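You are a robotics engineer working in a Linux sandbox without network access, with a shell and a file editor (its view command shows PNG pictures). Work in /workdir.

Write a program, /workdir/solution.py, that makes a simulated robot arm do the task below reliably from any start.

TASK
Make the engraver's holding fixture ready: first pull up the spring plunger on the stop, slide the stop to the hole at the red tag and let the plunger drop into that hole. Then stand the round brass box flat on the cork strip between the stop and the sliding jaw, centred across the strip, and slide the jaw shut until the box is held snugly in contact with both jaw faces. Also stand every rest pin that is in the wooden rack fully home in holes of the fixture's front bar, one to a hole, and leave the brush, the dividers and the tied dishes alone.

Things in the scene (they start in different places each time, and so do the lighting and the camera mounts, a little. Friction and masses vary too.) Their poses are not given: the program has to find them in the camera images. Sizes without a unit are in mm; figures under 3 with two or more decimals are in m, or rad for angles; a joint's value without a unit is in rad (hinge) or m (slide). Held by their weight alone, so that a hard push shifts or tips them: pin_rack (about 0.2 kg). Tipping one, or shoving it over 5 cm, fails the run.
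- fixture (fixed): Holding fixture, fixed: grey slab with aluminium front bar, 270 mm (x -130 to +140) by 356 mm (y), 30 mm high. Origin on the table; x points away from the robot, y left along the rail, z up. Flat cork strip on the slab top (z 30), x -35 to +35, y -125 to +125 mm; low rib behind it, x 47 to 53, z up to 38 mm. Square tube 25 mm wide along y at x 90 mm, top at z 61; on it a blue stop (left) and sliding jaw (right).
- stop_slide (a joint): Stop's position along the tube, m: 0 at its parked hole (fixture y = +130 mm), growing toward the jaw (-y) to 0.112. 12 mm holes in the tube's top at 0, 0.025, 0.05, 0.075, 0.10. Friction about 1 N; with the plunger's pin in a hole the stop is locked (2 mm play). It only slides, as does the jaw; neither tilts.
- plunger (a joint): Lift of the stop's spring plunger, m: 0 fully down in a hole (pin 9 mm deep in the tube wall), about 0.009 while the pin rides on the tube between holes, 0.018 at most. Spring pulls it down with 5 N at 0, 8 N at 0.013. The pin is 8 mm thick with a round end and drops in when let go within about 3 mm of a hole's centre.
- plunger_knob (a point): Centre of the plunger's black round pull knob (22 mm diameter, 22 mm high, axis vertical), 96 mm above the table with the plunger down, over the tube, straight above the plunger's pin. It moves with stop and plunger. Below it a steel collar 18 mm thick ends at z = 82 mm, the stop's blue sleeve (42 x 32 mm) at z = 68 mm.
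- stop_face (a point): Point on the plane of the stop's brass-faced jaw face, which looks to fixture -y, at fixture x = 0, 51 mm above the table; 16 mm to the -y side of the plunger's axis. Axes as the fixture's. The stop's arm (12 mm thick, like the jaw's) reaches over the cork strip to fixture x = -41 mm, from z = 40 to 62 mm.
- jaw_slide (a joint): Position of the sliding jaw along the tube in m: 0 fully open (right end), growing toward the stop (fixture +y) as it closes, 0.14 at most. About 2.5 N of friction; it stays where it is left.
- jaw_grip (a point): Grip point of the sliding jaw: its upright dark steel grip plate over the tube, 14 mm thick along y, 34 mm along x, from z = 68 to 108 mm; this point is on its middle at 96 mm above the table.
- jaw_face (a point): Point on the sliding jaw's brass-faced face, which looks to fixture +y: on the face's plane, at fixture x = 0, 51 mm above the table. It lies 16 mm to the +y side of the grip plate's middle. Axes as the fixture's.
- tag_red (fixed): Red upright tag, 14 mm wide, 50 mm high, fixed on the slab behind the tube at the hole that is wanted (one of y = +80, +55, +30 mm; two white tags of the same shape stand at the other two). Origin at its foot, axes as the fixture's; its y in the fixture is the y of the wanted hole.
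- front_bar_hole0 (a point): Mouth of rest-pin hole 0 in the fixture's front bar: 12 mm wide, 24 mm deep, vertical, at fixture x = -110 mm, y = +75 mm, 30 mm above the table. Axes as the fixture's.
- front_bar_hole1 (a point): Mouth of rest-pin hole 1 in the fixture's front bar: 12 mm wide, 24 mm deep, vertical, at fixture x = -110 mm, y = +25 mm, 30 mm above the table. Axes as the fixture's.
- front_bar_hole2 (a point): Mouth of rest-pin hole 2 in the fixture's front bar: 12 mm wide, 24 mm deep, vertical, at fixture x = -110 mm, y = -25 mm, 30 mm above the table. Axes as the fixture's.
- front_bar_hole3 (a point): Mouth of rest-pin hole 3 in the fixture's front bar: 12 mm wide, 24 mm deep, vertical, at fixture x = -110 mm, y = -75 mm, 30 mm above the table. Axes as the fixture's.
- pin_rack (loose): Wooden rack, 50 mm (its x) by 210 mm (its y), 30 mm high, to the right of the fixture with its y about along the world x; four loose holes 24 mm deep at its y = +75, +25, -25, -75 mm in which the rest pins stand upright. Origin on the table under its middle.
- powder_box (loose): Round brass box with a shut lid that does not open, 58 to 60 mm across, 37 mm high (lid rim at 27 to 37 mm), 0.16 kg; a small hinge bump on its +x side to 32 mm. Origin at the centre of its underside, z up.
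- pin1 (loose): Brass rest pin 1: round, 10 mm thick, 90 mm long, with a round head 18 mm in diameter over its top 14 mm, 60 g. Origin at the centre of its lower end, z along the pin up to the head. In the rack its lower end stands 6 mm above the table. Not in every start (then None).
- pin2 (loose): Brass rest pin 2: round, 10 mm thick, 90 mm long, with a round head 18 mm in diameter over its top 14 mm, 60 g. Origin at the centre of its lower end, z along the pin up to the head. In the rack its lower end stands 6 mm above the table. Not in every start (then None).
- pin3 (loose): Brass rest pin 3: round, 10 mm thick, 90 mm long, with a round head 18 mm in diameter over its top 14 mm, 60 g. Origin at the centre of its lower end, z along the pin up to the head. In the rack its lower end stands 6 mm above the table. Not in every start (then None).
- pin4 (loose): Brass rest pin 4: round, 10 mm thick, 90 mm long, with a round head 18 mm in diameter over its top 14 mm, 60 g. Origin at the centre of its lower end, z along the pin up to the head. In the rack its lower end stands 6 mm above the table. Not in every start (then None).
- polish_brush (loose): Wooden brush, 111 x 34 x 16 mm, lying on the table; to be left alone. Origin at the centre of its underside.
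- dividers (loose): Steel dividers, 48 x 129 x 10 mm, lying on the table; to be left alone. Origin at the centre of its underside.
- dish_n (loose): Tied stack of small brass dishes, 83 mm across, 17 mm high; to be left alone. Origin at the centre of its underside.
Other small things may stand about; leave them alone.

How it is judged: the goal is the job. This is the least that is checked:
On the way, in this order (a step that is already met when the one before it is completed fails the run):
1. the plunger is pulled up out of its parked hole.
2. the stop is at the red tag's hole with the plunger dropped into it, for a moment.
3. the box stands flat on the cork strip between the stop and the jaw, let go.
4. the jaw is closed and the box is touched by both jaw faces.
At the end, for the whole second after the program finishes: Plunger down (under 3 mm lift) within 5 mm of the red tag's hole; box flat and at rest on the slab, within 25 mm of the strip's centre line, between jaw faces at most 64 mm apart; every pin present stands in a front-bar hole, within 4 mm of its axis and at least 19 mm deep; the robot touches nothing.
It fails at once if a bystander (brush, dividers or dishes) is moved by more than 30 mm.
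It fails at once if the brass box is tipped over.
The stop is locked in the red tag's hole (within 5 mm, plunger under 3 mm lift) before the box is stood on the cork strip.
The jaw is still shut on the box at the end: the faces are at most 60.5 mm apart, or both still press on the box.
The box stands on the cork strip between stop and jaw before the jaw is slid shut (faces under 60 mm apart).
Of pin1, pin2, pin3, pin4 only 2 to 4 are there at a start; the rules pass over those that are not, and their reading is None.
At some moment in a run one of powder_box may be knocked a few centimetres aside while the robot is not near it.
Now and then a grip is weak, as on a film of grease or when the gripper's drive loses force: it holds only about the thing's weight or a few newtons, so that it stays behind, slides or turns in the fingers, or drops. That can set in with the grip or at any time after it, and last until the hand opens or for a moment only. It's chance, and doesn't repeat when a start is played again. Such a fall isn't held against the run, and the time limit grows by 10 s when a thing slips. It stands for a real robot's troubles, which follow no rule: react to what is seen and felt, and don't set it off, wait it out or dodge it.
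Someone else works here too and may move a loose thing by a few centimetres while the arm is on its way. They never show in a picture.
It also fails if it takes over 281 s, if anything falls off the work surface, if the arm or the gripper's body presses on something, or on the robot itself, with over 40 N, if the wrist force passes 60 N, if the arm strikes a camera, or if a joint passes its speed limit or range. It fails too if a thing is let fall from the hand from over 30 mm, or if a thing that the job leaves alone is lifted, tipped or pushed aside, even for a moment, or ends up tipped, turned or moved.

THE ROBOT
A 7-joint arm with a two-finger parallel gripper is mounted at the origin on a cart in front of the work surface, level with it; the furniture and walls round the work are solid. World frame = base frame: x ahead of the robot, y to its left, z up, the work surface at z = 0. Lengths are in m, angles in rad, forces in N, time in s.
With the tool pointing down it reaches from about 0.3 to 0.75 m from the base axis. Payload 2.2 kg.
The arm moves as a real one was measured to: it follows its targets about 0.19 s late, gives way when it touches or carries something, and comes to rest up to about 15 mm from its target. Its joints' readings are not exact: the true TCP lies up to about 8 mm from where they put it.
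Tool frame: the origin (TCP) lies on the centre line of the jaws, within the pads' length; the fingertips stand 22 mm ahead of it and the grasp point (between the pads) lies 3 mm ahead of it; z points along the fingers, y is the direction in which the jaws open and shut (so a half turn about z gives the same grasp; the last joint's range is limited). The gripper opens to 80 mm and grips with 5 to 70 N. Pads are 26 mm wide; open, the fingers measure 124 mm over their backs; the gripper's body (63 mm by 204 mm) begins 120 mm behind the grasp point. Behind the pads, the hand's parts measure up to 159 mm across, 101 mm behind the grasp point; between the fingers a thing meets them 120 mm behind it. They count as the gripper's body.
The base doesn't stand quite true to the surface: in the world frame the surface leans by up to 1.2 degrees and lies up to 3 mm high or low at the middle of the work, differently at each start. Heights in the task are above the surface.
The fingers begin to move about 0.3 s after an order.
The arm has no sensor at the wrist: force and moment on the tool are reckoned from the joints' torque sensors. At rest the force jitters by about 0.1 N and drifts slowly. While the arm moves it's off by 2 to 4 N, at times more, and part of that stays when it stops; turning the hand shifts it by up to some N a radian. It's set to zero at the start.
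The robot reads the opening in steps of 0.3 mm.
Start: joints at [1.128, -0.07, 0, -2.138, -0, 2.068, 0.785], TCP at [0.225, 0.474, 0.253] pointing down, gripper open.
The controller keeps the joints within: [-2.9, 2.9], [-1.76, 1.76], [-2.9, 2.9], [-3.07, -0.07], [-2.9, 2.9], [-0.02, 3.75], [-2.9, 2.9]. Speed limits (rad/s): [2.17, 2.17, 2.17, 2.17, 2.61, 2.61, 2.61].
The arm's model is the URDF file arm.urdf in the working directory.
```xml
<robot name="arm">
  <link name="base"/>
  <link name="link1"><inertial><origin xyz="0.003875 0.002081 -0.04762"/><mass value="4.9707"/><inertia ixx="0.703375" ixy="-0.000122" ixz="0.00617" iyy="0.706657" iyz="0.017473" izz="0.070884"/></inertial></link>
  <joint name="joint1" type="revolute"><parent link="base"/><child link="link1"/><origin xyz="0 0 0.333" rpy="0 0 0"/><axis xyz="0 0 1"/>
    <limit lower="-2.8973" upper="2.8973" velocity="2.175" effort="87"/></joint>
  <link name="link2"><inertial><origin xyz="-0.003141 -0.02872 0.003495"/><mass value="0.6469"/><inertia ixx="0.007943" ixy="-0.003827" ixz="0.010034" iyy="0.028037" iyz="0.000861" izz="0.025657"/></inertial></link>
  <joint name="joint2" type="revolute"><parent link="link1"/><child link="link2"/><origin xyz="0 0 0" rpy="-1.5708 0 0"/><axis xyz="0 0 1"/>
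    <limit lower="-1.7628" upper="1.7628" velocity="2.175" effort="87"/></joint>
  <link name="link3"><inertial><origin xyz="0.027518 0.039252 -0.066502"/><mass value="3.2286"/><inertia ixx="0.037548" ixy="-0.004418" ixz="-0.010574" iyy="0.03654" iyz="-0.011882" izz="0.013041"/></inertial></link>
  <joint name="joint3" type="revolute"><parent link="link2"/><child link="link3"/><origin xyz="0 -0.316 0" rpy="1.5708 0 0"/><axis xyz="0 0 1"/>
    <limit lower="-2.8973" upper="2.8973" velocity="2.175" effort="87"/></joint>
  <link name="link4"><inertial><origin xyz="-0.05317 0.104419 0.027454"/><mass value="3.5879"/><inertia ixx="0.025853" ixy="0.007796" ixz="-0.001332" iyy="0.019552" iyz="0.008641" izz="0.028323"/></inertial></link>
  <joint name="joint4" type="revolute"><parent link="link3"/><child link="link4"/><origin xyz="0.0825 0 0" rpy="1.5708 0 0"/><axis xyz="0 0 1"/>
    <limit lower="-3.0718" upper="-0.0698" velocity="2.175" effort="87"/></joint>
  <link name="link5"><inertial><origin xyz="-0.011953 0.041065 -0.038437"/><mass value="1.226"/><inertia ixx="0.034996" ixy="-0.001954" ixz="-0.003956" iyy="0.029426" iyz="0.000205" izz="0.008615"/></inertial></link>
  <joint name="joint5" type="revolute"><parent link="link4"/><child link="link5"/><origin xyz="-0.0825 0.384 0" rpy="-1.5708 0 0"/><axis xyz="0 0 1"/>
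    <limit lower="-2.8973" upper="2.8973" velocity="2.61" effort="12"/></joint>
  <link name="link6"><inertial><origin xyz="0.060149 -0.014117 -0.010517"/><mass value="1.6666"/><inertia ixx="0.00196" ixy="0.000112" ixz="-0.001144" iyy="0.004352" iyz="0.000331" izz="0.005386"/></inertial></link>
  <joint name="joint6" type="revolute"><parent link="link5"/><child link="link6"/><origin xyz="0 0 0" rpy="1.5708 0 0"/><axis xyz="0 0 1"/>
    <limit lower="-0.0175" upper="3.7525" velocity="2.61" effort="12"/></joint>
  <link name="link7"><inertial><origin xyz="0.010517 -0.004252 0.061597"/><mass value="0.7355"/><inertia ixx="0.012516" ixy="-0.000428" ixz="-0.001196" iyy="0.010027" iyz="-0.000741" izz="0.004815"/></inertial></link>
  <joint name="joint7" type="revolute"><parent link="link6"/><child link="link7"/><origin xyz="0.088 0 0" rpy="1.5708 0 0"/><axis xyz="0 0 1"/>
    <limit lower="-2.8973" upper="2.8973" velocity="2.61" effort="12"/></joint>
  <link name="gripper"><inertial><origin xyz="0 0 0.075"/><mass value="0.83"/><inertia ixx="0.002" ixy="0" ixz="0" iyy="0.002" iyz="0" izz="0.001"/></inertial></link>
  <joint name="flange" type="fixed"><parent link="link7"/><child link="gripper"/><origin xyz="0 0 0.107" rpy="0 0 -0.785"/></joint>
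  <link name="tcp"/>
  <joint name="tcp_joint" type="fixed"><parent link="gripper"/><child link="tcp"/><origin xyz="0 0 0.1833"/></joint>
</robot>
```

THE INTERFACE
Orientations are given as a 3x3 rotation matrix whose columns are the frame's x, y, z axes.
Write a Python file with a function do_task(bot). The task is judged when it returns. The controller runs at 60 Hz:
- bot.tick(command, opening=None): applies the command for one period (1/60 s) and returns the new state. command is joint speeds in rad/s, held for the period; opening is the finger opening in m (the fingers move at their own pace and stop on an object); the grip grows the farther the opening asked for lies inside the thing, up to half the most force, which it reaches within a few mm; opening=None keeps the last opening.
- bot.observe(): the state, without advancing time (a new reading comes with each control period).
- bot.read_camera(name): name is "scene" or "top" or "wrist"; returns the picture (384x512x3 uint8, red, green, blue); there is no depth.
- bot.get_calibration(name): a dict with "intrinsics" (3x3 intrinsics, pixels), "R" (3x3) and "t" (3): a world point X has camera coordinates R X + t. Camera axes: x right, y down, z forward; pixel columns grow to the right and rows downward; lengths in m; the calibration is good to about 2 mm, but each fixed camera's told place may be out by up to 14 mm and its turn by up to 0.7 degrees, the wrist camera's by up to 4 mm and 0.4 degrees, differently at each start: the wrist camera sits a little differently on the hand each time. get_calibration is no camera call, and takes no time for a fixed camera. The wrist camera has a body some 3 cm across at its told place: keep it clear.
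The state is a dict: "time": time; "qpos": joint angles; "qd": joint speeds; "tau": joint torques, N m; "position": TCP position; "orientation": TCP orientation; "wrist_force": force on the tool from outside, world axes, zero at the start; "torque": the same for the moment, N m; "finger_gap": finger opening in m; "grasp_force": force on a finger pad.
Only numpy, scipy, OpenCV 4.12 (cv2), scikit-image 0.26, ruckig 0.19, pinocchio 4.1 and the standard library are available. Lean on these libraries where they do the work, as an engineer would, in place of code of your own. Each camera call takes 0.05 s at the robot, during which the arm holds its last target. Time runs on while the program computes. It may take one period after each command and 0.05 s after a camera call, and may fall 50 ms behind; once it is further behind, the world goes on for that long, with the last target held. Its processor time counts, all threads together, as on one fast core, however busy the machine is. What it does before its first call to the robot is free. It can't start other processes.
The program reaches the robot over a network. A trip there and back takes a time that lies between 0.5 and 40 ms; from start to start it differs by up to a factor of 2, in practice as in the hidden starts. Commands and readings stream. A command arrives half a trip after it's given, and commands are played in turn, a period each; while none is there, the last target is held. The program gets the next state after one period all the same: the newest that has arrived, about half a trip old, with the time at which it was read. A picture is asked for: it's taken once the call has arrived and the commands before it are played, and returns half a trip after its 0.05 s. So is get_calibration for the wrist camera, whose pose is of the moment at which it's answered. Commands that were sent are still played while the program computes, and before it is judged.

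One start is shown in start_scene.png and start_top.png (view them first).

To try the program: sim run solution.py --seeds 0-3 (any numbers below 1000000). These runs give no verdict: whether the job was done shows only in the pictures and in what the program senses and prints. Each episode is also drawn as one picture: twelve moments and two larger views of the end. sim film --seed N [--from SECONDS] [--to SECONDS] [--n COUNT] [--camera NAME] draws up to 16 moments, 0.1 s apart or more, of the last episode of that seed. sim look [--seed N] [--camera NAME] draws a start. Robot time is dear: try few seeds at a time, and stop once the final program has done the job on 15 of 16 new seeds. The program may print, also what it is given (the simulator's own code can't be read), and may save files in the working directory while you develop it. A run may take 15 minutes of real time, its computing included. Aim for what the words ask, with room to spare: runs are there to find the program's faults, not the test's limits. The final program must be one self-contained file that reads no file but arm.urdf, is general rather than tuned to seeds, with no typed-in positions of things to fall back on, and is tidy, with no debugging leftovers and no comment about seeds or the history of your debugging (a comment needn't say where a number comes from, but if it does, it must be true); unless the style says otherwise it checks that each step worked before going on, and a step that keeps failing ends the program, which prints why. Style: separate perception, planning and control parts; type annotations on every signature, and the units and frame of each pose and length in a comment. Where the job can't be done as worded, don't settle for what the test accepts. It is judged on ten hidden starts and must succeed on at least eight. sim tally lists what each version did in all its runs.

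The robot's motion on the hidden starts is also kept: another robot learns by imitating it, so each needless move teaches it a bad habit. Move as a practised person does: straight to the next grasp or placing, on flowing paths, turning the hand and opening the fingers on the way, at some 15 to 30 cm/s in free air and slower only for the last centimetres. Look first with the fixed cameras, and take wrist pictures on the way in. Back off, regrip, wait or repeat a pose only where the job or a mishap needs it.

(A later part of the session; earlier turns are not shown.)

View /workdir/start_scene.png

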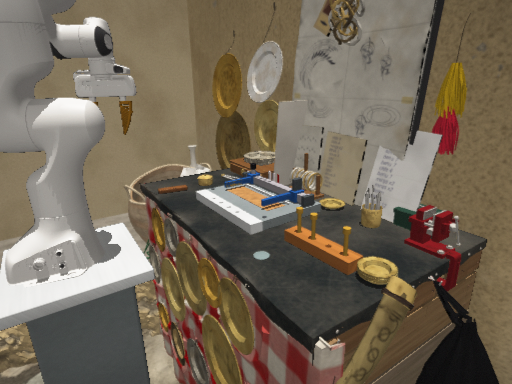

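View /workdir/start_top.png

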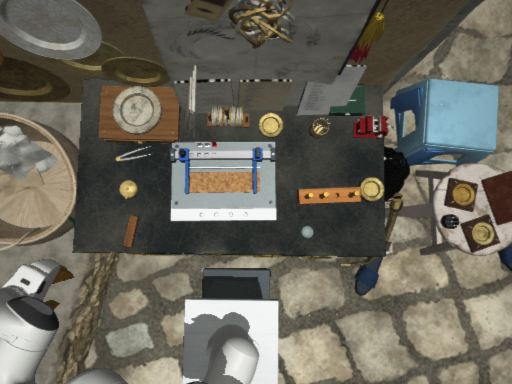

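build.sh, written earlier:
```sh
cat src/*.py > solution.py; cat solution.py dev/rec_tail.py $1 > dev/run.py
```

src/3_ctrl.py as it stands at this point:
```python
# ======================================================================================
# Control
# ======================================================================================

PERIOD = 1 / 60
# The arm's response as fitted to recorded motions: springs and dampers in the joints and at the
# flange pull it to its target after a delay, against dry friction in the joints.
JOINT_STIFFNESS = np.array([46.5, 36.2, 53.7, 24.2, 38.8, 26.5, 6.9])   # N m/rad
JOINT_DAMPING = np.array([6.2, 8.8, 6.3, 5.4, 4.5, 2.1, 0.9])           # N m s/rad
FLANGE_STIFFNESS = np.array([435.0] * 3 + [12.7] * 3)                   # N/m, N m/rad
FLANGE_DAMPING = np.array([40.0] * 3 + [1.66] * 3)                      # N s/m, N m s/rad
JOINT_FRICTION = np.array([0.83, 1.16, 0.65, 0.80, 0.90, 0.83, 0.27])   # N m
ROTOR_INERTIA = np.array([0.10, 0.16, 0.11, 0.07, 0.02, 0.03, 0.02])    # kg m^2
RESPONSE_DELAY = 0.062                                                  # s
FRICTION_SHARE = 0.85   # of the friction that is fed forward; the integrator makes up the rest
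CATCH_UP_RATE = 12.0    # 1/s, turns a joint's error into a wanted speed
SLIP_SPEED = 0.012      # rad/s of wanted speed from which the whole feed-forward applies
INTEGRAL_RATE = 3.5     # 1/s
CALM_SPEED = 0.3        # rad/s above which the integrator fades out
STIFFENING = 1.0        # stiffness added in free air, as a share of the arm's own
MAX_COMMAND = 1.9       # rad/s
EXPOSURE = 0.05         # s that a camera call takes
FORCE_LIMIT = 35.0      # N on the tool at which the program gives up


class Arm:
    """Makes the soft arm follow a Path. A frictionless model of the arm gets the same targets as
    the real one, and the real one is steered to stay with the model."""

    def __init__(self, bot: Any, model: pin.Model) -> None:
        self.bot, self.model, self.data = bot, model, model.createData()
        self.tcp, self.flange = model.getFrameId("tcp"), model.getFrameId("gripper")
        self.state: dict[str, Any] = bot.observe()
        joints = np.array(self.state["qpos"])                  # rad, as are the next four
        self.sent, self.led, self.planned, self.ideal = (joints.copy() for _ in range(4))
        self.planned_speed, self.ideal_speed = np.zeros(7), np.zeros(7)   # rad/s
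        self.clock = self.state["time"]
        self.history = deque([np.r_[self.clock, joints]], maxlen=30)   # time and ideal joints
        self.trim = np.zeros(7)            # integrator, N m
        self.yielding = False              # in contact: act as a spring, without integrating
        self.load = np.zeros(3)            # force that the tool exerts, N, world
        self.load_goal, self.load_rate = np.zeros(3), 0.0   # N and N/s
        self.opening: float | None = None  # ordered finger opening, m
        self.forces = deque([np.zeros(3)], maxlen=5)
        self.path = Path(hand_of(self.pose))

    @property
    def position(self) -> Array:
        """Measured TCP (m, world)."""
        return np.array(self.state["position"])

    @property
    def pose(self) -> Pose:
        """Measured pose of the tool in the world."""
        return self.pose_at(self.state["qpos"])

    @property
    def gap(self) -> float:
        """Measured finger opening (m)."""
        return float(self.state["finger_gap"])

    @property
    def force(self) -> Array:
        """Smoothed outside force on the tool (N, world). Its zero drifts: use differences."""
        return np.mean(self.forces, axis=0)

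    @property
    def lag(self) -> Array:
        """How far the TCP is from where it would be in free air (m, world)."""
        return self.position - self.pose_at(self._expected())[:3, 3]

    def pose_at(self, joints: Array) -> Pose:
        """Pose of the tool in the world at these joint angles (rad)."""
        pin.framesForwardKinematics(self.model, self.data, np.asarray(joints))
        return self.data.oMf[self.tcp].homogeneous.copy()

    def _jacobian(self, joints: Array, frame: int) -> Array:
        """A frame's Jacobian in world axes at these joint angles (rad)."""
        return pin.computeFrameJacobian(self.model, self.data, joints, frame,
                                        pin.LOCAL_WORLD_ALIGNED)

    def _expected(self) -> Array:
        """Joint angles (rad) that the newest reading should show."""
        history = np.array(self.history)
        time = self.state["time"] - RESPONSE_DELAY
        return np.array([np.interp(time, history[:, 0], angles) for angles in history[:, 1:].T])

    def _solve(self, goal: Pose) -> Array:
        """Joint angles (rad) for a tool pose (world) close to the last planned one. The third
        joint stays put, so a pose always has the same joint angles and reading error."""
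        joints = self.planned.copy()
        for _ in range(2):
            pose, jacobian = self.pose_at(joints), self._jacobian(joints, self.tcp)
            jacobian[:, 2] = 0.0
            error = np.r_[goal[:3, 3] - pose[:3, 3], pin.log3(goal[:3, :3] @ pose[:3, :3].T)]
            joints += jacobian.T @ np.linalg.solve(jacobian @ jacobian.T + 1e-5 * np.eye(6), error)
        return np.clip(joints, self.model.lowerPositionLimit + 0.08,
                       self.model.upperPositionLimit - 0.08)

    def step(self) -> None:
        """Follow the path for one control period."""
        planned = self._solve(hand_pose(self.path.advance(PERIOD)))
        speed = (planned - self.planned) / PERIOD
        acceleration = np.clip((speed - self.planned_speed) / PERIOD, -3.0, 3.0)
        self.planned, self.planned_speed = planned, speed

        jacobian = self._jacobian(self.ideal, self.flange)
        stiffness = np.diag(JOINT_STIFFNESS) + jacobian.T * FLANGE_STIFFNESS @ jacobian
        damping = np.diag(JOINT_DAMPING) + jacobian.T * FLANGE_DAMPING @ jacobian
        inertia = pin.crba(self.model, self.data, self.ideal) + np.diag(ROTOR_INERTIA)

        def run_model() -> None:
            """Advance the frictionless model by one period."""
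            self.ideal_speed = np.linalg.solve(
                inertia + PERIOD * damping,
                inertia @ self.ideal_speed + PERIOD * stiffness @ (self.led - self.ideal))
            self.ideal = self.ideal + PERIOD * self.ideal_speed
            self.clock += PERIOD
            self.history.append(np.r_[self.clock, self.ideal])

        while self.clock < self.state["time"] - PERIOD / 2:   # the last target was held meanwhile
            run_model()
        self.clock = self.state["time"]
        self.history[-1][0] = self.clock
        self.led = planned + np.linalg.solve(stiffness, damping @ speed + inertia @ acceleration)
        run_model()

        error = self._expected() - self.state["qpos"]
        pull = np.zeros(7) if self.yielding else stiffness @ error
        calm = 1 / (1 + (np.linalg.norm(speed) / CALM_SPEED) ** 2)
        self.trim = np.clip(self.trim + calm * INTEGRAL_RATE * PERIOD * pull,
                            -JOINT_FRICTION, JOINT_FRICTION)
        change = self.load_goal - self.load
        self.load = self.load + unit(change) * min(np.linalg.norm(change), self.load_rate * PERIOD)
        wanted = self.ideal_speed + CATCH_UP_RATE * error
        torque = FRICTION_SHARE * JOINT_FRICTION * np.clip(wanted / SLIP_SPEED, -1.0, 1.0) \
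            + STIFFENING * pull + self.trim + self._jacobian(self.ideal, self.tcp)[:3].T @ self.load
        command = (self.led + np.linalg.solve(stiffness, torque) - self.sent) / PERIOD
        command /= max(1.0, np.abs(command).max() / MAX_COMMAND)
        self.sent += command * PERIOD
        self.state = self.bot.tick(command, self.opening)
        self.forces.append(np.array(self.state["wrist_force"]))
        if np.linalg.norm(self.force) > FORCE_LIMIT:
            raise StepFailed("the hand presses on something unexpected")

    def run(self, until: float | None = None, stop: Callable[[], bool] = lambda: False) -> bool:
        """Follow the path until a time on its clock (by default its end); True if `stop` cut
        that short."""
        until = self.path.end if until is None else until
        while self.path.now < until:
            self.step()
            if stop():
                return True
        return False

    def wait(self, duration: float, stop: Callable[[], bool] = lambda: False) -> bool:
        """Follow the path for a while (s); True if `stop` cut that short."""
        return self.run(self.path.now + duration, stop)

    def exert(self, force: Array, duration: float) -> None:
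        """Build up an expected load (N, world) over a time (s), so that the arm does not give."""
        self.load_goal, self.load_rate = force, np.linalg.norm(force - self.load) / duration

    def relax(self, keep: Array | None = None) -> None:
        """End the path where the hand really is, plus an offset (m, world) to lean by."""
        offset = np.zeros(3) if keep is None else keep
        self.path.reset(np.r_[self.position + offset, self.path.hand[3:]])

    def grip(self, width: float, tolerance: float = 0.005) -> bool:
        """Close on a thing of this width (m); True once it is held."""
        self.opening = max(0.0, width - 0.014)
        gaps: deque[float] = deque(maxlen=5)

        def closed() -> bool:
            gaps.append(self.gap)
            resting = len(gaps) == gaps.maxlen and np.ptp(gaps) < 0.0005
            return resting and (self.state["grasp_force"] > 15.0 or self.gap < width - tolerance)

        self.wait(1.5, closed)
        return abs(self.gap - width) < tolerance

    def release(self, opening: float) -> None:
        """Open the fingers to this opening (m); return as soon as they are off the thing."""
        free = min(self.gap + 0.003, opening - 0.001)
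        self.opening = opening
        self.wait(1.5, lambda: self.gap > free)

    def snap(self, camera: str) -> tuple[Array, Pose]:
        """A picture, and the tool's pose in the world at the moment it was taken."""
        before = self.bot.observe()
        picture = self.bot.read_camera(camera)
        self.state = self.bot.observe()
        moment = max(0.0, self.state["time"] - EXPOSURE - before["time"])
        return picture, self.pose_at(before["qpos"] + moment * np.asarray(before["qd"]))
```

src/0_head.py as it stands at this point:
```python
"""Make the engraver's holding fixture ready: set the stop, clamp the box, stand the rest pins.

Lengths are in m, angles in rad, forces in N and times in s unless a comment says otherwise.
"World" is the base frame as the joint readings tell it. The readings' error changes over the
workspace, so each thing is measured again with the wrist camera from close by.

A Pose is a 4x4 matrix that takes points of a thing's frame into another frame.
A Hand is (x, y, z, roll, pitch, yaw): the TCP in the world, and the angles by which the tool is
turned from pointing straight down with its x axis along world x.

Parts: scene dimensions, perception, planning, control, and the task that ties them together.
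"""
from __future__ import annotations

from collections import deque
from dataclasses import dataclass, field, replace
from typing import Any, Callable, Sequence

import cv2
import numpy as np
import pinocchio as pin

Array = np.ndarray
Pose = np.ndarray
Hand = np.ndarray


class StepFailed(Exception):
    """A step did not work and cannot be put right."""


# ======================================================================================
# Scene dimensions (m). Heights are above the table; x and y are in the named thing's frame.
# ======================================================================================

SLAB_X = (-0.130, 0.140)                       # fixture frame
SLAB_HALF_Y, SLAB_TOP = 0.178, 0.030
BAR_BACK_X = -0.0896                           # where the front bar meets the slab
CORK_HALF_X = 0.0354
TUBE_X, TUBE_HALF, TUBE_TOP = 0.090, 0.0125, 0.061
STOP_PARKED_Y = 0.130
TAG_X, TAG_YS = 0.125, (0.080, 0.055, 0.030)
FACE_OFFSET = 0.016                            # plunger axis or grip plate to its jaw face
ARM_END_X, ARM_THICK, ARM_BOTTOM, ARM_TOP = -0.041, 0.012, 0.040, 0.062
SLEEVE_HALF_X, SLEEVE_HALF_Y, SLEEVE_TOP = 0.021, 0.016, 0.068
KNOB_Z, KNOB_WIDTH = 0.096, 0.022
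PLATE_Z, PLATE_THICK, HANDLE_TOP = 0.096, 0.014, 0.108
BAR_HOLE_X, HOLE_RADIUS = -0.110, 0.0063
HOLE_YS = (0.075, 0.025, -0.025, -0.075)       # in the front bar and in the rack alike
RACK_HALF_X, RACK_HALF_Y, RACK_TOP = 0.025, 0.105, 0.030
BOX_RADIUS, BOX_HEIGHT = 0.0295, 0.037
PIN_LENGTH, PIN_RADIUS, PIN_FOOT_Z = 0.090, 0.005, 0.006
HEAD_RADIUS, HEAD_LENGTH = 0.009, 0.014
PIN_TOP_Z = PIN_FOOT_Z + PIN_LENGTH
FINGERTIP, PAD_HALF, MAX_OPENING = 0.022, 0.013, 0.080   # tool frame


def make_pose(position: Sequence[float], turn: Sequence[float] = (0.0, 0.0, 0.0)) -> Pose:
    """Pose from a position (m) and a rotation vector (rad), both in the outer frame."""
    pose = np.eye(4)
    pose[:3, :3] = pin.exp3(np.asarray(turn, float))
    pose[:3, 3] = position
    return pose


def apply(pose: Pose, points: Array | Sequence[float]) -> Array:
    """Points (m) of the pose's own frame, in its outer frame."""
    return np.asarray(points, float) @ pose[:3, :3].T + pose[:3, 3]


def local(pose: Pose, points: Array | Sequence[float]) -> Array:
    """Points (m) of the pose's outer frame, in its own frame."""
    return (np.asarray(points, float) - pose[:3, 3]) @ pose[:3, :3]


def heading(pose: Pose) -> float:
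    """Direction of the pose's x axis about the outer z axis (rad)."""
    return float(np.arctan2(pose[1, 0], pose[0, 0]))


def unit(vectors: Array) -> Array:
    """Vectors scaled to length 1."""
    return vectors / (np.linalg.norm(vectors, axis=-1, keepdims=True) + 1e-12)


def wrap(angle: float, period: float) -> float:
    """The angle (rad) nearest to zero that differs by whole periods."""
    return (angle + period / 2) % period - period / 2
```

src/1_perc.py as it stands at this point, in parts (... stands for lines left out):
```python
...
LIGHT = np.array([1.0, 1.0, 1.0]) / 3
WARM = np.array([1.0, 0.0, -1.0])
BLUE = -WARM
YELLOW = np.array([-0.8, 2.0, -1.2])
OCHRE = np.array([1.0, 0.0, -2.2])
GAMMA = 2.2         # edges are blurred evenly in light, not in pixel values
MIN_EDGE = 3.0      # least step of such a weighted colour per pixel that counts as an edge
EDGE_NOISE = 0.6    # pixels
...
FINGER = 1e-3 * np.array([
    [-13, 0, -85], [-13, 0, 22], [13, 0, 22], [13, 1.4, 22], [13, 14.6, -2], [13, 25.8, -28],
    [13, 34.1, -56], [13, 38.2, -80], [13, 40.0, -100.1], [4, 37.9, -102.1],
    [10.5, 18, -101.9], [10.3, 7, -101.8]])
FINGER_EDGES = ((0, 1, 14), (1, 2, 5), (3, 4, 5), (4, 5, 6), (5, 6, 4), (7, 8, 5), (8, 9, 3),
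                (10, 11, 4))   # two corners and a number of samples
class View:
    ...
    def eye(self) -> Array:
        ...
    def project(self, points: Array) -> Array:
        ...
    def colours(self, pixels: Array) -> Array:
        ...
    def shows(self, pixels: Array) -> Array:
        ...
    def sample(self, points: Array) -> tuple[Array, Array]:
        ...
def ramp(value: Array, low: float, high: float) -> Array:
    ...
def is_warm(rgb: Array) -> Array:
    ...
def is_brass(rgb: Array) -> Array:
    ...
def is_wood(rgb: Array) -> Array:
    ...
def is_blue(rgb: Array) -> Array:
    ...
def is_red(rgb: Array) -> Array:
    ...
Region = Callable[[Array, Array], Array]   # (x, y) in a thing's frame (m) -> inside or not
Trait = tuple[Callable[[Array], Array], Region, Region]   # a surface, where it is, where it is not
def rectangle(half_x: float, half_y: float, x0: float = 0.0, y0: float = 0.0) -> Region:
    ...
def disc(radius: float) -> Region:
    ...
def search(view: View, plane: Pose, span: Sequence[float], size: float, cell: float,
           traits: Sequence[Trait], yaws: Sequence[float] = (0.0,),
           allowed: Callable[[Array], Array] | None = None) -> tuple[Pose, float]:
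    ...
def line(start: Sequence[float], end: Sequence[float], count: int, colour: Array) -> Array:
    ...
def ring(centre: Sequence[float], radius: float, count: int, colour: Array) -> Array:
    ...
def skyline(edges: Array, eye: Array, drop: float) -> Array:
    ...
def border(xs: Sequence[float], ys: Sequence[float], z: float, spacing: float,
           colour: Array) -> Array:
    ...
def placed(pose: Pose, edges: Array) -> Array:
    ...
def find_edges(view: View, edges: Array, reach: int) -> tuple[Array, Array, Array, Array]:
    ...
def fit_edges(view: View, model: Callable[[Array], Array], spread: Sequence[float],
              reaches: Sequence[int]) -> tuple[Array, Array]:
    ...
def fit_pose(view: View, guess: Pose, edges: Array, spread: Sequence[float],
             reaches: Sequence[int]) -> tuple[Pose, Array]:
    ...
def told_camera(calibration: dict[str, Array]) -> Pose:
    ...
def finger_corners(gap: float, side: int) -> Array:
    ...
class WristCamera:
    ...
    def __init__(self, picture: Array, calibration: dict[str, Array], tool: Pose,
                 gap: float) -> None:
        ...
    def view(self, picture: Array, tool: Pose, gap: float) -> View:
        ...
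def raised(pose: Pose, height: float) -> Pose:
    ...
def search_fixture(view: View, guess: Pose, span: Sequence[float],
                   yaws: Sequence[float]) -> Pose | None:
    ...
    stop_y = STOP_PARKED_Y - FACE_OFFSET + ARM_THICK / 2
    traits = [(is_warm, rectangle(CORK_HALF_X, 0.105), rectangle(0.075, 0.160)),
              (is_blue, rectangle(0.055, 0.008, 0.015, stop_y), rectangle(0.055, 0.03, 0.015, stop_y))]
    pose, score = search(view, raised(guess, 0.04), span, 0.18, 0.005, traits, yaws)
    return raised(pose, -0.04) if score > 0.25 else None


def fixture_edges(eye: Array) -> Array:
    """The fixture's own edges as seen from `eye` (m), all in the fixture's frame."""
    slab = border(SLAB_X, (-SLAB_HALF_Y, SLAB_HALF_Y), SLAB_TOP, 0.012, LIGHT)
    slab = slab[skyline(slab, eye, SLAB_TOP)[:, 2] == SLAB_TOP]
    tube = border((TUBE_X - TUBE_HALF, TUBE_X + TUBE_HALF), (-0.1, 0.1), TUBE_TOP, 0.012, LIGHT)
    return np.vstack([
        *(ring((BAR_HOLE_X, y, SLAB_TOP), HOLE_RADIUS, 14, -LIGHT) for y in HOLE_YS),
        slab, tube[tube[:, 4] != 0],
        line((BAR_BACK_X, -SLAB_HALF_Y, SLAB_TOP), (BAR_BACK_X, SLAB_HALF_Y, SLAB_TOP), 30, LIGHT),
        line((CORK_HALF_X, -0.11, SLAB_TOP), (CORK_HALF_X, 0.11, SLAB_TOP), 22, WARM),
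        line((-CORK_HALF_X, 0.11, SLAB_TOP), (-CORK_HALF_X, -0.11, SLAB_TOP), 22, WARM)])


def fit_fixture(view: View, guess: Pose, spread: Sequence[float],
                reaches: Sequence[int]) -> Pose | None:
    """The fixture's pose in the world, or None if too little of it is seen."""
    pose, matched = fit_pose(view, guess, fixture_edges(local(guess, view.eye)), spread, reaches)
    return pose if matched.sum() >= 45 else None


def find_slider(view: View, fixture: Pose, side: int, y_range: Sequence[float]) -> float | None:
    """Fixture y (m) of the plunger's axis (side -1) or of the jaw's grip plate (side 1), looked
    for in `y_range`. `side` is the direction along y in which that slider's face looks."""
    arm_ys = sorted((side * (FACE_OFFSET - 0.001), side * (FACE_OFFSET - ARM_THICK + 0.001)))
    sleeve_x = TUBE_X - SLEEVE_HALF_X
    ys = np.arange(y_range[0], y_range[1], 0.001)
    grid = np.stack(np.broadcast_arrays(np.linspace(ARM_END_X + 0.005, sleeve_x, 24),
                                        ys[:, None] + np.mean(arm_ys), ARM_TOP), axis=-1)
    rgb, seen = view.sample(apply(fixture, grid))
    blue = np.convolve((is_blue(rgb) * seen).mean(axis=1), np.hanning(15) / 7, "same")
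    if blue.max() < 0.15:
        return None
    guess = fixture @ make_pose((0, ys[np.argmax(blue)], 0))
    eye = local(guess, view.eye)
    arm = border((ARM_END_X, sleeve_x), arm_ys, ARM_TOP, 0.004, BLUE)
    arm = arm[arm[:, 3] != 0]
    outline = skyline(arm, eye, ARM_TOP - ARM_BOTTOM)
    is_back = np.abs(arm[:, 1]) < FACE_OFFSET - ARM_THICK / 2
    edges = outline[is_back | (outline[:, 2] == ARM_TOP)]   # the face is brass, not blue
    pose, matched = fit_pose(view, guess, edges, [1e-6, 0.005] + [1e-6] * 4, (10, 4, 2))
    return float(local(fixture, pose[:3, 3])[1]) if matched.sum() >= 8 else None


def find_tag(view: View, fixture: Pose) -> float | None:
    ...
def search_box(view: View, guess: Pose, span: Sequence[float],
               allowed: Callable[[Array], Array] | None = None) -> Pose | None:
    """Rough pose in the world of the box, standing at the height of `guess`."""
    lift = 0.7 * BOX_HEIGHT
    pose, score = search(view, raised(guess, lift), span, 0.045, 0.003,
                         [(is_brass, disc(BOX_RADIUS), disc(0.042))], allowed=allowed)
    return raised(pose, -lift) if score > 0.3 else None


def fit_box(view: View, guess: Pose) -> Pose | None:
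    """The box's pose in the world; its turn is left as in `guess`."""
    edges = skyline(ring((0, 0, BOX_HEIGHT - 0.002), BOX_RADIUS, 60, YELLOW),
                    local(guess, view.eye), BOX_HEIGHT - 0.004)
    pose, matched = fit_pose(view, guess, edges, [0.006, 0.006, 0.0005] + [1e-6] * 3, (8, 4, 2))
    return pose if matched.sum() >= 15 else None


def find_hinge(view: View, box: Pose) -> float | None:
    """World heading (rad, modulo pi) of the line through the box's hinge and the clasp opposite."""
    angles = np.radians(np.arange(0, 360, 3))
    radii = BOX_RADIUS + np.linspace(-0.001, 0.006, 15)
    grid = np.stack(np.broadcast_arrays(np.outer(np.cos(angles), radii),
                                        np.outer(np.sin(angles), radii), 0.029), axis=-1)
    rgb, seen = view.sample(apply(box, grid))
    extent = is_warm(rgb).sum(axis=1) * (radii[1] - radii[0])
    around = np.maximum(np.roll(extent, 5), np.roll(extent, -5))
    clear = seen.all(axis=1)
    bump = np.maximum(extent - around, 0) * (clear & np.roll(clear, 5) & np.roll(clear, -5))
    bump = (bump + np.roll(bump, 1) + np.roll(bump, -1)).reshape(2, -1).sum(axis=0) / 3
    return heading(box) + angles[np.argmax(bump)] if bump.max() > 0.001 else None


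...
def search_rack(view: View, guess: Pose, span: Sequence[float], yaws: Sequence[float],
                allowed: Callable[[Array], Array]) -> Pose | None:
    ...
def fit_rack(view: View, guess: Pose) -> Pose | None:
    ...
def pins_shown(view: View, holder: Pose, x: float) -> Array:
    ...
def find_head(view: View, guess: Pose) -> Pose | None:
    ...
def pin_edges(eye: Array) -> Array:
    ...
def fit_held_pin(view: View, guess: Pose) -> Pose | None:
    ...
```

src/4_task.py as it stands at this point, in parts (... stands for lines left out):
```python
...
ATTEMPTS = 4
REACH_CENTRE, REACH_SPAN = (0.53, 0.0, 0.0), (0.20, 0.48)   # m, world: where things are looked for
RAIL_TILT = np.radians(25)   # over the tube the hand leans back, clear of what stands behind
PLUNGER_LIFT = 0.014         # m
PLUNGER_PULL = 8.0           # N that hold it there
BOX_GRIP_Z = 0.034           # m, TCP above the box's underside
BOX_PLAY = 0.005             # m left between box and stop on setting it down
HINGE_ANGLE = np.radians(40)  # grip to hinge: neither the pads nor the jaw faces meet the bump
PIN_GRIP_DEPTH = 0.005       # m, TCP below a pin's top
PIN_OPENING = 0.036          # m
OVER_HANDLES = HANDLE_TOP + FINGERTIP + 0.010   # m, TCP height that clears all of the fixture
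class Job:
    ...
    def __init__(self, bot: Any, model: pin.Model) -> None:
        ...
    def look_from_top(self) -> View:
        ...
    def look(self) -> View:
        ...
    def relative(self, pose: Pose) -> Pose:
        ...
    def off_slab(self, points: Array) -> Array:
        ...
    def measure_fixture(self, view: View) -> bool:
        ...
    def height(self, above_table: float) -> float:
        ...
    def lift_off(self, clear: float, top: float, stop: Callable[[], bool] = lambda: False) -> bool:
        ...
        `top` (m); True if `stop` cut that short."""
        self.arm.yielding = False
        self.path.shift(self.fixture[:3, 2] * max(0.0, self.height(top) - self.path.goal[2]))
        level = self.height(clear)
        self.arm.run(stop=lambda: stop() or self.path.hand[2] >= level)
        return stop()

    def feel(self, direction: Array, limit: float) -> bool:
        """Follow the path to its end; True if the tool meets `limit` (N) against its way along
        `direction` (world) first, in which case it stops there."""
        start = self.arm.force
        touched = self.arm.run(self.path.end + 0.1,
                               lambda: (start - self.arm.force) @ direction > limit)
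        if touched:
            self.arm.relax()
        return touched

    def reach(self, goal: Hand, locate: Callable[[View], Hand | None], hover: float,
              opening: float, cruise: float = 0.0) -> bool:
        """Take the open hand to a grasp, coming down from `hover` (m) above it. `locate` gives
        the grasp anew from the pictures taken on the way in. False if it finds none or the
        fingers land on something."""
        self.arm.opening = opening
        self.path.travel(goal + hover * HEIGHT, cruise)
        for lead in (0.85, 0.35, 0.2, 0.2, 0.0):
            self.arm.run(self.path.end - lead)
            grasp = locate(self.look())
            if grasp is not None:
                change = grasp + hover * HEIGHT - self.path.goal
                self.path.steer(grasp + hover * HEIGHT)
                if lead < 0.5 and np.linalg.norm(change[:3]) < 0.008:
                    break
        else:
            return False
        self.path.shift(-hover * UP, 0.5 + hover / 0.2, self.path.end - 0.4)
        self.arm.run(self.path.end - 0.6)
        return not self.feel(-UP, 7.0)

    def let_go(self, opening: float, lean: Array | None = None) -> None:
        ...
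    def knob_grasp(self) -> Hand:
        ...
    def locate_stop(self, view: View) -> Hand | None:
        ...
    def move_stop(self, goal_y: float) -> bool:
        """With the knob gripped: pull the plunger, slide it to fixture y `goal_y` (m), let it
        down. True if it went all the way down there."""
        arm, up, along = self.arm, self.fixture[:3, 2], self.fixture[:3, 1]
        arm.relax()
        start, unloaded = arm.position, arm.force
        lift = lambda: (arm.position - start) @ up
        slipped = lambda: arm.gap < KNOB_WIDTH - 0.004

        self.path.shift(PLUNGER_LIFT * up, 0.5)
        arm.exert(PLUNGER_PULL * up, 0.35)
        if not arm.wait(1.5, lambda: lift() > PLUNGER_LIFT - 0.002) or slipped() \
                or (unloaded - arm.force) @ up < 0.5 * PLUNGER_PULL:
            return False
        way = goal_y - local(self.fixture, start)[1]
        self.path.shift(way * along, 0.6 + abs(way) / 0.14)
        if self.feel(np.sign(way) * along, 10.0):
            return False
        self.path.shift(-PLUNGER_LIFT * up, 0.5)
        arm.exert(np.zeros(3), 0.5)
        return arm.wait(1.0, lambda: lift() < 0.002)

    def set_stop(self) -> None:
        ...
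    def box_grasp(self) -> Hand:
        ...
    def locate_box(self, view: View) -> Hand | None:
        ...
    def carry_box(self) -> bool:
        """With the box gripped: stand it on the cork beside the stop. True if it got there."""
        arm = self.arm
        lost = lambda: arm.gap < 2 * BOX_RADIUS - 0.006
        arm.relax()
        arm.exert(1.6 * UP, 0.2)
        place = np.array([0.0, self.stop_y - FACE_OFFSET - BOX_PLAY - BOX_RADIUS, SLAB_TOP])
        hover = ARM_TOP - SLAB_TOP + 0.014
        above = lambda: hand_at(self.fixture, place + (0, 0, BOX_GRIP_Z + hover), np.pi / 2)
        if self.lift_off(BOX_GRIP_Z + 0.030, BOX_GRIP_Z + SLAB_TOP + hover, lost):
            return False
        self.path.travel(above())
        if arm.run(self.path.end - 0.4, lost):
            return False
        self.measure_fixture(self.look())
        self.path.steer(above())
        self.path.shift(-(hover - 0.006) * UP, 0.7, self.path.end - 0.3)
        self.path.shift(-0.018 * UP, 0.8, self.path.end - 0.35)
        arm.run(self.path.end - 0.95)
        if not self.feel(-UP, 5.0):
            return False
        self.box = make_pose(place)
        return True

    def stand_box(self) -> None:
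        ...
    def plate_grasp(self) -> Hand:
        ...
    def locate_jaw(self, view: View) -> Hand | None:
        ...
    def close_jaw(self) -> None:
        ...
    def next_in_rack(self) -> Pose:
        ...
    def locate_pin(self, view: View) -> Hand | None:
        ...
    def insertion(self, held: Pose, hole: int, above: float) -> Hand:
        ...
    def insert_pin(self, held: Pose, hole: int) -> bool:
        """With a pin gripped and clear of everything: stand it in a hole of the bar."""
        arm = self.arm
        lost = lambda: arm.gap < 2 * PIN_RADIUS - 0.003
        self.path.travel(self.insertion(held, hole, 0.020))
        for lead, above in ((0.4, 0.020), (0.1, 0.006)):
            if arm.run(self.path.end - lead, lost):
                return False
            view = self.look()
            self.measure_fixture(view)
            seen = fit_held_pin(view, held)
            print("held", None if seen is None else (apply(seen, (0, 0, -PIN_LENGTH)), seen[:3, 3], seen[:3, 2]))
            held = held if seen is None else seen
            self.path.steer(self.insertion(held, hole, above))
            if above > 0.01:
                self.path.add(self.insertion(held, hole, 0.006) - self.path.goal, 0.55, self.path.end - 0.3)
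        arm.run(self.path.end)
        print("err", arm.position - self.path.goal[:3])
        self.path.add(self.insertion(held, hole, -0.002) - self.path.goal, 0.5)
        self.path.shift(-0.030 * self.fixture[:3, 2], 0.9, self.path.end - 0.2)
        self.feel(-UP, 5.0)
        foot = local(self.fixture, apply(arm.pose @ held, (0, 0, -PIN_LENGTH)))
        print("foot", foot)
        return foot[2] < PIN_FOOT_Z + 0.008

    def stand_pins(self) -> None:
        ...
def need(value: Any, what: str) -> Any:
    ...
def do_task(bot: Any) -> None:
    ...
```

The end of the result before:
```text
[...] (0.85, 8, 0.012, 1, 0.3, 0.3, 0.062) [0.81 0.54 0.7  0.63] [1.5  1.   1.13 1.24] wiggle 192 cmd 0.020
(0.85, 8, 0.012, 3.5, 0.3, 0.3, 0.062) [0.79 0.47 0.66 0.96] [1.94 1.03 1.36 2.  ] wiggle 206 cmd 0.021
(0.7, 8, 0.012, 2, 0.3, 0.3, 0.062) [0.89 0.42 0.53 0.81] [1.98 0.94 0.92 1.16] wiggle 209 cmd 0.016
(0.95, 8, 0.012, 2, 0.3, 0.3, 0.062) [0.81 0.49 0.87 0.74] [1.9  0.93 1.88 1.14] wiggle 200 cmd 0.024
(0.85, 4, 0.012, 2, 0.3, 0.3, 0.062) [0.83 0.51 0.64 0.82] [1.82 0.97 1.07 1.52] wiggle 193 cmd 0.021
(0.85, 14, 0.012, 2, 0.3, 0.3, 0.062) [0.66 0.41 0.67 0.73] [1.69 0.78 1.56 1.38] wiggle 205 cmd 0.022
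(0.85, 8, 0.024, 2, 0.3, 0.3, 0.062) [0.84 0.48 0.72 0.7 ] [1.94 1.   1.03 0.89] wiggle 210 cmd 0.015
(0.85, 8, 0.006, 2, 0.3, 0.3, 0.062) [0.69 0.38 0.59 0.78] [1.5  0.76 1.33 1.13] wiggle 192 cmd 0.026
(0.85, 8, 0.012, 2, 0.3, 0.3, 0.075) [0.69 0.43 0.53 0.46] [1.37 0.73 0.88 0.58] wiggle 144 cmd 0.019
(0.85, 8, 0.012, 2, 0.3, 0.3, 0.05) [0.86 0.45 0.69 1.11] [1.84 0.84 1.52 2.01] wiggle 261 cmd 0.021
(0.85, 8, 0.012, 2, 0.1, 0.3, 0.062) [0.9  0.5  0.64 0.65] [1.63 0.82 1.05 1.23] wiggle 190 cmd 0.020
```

```bash
cd /workdir; python dev/tune.py "[(.8,10,.012,2,.3,.4,.085),(.8,10,.012,2,.3,.4,.095),(.8,10,.012,2,.3,.0,.085),(.8,10,.012,1,.3,.4,.085),(.8,10,.012,3,.3,.4,.085),(.7,10,.012,2,.3,.4,.085),(.9,10,.012,2,.3,.4,.085),(.8,16,.012,2,.3,.4,.085),(.8,10,.008,2,.3,.4,.085),(.8,10,.012,2,.15,.4,.085)]"
```

```text
(0.8, 10, 0.012, 2, 0.3, 0.4, 0.085) [0.68 0.38 0.47 0.33] [1.5  0.79 0.78 0.55] wiggle 140 cmd 0.017
(0.8, 10, 0.012, 2, 0.3, 0.4, 0.095) [0.78 0.44 0.49 0.37] [1.38 0.82 0.79 0.7 ] wiggle 162 cmd 0.017
(0.8, 10, 0.012, 2, 0.3, 0.0, 0.085) [0.75 0.43 0.49 0.34] [2.03 0.92 0.96 0.55] wiggle 157 cmd 0.017
(0.8, 10, 0.012, 1, 0.3, 0.4, 0.085) [0.84 0.58 0.64 0.45] [1.84 1.01 1.02 0.69] wiggle 134 cmd 0.017
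(0.8, 10, 0.012, 3, 0.3, 0.4, 0.085) [0.57 0.35 0.4  0.32] [1.2  0.65 0.58 0.54] wiggle 146 cmd 0.018
(0.7, 10, 0.012, 2, 0.3, 0.4, 0.085) [0.81 0.44 0.5  0.34] [1.57 1.02 1.02 0.55] wiggle 153 cmd 0.015
(0.9, 10, 0.012, 2, 0.3, 0.4, 0.085) [0.64 0.41 0.55 0.34] [1.02 0.72 1.14 0.55] wiggle 133 cmd 0.021
(0.8, 16, 0.012, 2, 0.3, 0.4, 0.085) [0.66 0.37 0.48 0.31] [1.62 0.82 0.86 0.53] wiggle 150 cmd 0.017
(0.8, 10, 0.008, 2, 0.3, 0.4, 0.085) [0.64 0.34 0.4  0.3 ] [1.52 0.8  0.8  0.44] wiggle 136 cmd 0.019
(0.8, 10, 0.012, 2, 0.15, 0.4, 0.085) [0.82 0.44 0.51 0.37] [1.65 0.75 0.78 0.55] wiggle 137 cmd 0.017
```

```bash
cd /workdir; cat > dev/ed.py <<'E'
def sub(f,a,b):
    f={'H':'src/0_head.py','P':'src/1_perc.py','L':'src/2_plan.py','C':'src/3_ctrl.py','T':'src/4_task.py'}.get(f,f)
    s=open(f).read(); assert a in s,(f,a); open(f,'w').write(s.replace(a,b))
def between(f,a,b,new):
    f={'H':'src/0_head.py','P':'src/1_perc.py','L':'src/2_plan.py','C':'src/3_ctrl.py','T':'src/4_task.py'}.get(f,f)
    s=open(f).read(); i=s.index(a); j=s.index(b,i) if b else len(s); open(f,'w').write(s[:i]+new+s[j:])
E
PYTHONPATH=dev:$PYTHONPATH python - <<'E'
from ed import *
sub('C',"RESPONSE_DELAY = 0.062","RESPONSE_DELAY = 0.085"); sub('C',"FRICTION_SHARE = 0.85","FRICTION_SHARE = 0.82"); sub('C',"CATCH_UP_RATE = 12.0","CATCH_UP_RATE = 10.0"); sub('C',"SLIP_SPEED = 0.012","SLIP_SPEED = 0.010"); sub('C',"INTEGRAL_RATE = 3.5","INTEGRAL_RATE = 3.0"); sub('C',"STIFFENING = 1.0","STIFFENING = 0.4")
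between('C',"    def relax(","    def release(",'''    def relax(self, lean: Array | None = None) -> None:
        """End the path where the hand really is, or an offset (m, world) from there."""
        hand = hand_of(self.pose)
        hand[:3] += 0.0 if lean is None else lean
        self.path.reset(hand)
        self.planned = self._solve(hand_pose(hand))
        self.ideal, self.led = self.planned.copy(), self.planned.copy()
        self.planned_speed, self.ideal_speed = np.zeros(7), np.zeros(7)
        self.history = deque([np.r_[self.clock, self.ideal]], maxlen=self.history.maxlen)

    def grip(self, width: float) -> bool:
        """Close on a thing of this width (m); True once it is held."""
        self.opening = max(0.0, width - 2 * PAD_GIVE)
        gaps: deque[float] = deque(maxlen=4)

        def closed() -> bool:
            gaps.append(self.gap)
            resting = len(gaps) == gaps.maxlen and np.ptp(gaps) < 0.0005
            return resting and (self.state["grasp_force"] > 15.0 or self.gap < self.opening + 0.001)

        self.wait(1.5, closed)
        return self.holds() and self.gap < width + 0.005

    def holds(self) -> bool:
        """Whether something still keeps the fingers from their ordered opening."""
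        return self.gap > self.opening + 0.004

''')
sub('C',"FORCE_LIMIT =","PAD_GIVE = 0.008        # m, at most, by which a gripped thing reads narrower than it is\nFORCE_LIMIT =")
sub('C',"free = min(self.gap + 0.003, opening - 0.001)","free = min(self.gap + PAD_GIVE, opening - 0.001)")
sub('H',"BOX_RADIUS, BOX_HEIGHT = 0.0295, 0.037","BOX_RADIUS, BOX_RIM_Z, BOX_HEIGHT = 0.0295, 0.030, 0.037")
sub('H',"STOP_PARKED_Y =","TUBE_HOLE_YS, TUBE_HOLE_HALF = (0.105, 0.080, 0.055, 0.030), 0.006\nSCREW_XS, SCREW_Y, SCREW_RADIUS, SCREW_TOP = (-0.070, 0.125), 0.160, 0.0062, 0.032\nSTOP_PARKED_Y =")
between('P',"def fixture_edges","def find_slider",'''def fixture_edges() -> Array:
    """The edges of the fixture's fixed parts, in its frame."""
    tube = border((TUBE_X - TUBE_HALF, TUBE_X + TUBE_HALF), (-0.1, 0.1), TUBE_TOP, 0.012, LIGHT)
    square = np.array([-TUBE_HOLE_HALF, TUBE_HOLE_HALF])
    return np.vstack([
        *(ring((BAR_HOLE_X, y, SLAB_TOP), HOLE_RADIUS, 14, -LIGHT) for y in HOLE_YS),
        *(ring((x, y, SCREW_TOP), SCREW_RADIUS, 10, -LIGHT)
          for x in SCREW_XS for y in (-SCREW_Y, SCREW_Y)),
        *(border(TUBE_X + square, y + square, TUBE_TOP, 0.006, -LIGHT) for y in TUBE_HOLE_YS),
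        tube[tube[:, 4] != 0],
        border(SLAB_X, (-SLAB_HALF_Y, SLAB_HALF_Y), SLAB_TOP, 0.012, LIGHT),
        line((BAR_BACK_X, -SLAB_HALF_Y, SLAB_TOP), (BAR_BACK_X, SLAB_HALF_Y, SLAB_TOP), 30, LIGHT),
        line((CORK_HALF_X, -0.11, SLAB_TOP), (CORK_HALF_X, 0.11, SLAB_TOP), 22, WARM),
        line((-CORK_HALF_X, 0.11, SLAB_TOP), (-CORK_HALF_X, -0.11, SLAB_TOP), 22, WARM)])


FIXTURE_EDGES = fixture_edges()


def fit_fixture(view: View, guess: Pose, spread: Sequence[float],
                reaches: Sequence[int]) -> Pose | None:
    """The fixture's pose in the world, or None if too little of it is seen."""
    edges = FIXTURE_EDGES[view.shows(view.project(apply(guess, FIXTURE_EDGES[:, :3])))]
    if len(edges) < 50:
        return None
    pose, matched = fit_pose(view, guess, edges, spread, reaches)
    return pose if matched.sum() >= max(40, 0.5 * len(edges)) else None


''')
between('P',"def fit_box","def find_hinge",'''def fit_box(view: View, guess: Pose) -> Pose | None:
    """The box's pose in the world, by that part of its lid's rim that no wall shows below.
    Its height and turn are left as in `guess`."""
    rim = ring((0, 0, BOX_RIM_Z), BOX_RADIUS, 72, WARM)
    towards = (local(guess, view.eye) - rim[:, :3]) * (1, 1, 0)
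    edges = rim[(towards * rim[:, :3]).sum(axis=1) < 0.015 * BOX_RADIUS]
    pose, matched = fit_pose(view, guess, edges, [0.006, 0.006] + [1e-6] * 4, (9, 4, 2))
    return pose if matched.sum() >= 15 else None


''')
sub('T',"        slipped = lambda: arm.gap < KNOB_WIDTH - 0.004\n","")
sub('T',"or slipped() \\","or not arm.holds() \\")
sub('T',"lost = lambda: arm.gap < 2 * BOX_RADIUS - 0.006","lost = lambda: not arm.holds()")
sub('T',"lost = lambda: arm.gap < 2 * PIN_RADIUS - 0.003","lost = lambda: not arm.holds()")
sub('T',"        return arm.wait(1.0, lambda: lift() < 0.002)","        arm.run()\n        return arm.wait(0.6, lambda: lift() < 0.002)")
sub('T','''    def feel(self, direction: Array, limit: float) -> bool:
        """Follow the path to its end; True if the tool meets `limit` (N) against its way along
        `direction` (world) first, in which case it stops there."""
        start = self.arm.force
        touched = self.arm.run(self.path.end + 0.1,''','''    def feel(self, direction: Array, limit: float, beyond: float = 0.1) -> bool:
        """Follow the path until `beyond` (s) its end; True if the tool meets `limit` (N) against
        its way along `direction` (world) first, in which case it stops there."""
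        start = self.arm.force
        touched = self.arm.run(self.path.end + beyond,''')
sub('T',"""        self.arm.run(self.path.end - 0.6)
        return not self.feel(-UP, 7.0)""","""        return not self.feel(-UP, 7.0, -0.15)""")
E
sh dev/build.sh; sim run dev/run.py --seeds 1
```

```text
seed 1: ran (22.17 s, 0.16 s of it while the program computed)
  peaks (forces smoothed over 0.04 s; joint_speed as a share of its limit): {'wrist_N': 9.95, 'joint_speed': 0.4}
  printed:
    LOG r22018272
    [18.2] jaw -0.010999999999999996 -0.004220421262939731
    [19.0] jaw seen -0.009560488562063464
    [20.8] gave up: pin grasp
seed 1 drawn, picture: /workdir/pics/film_5_1.png
1 run
```

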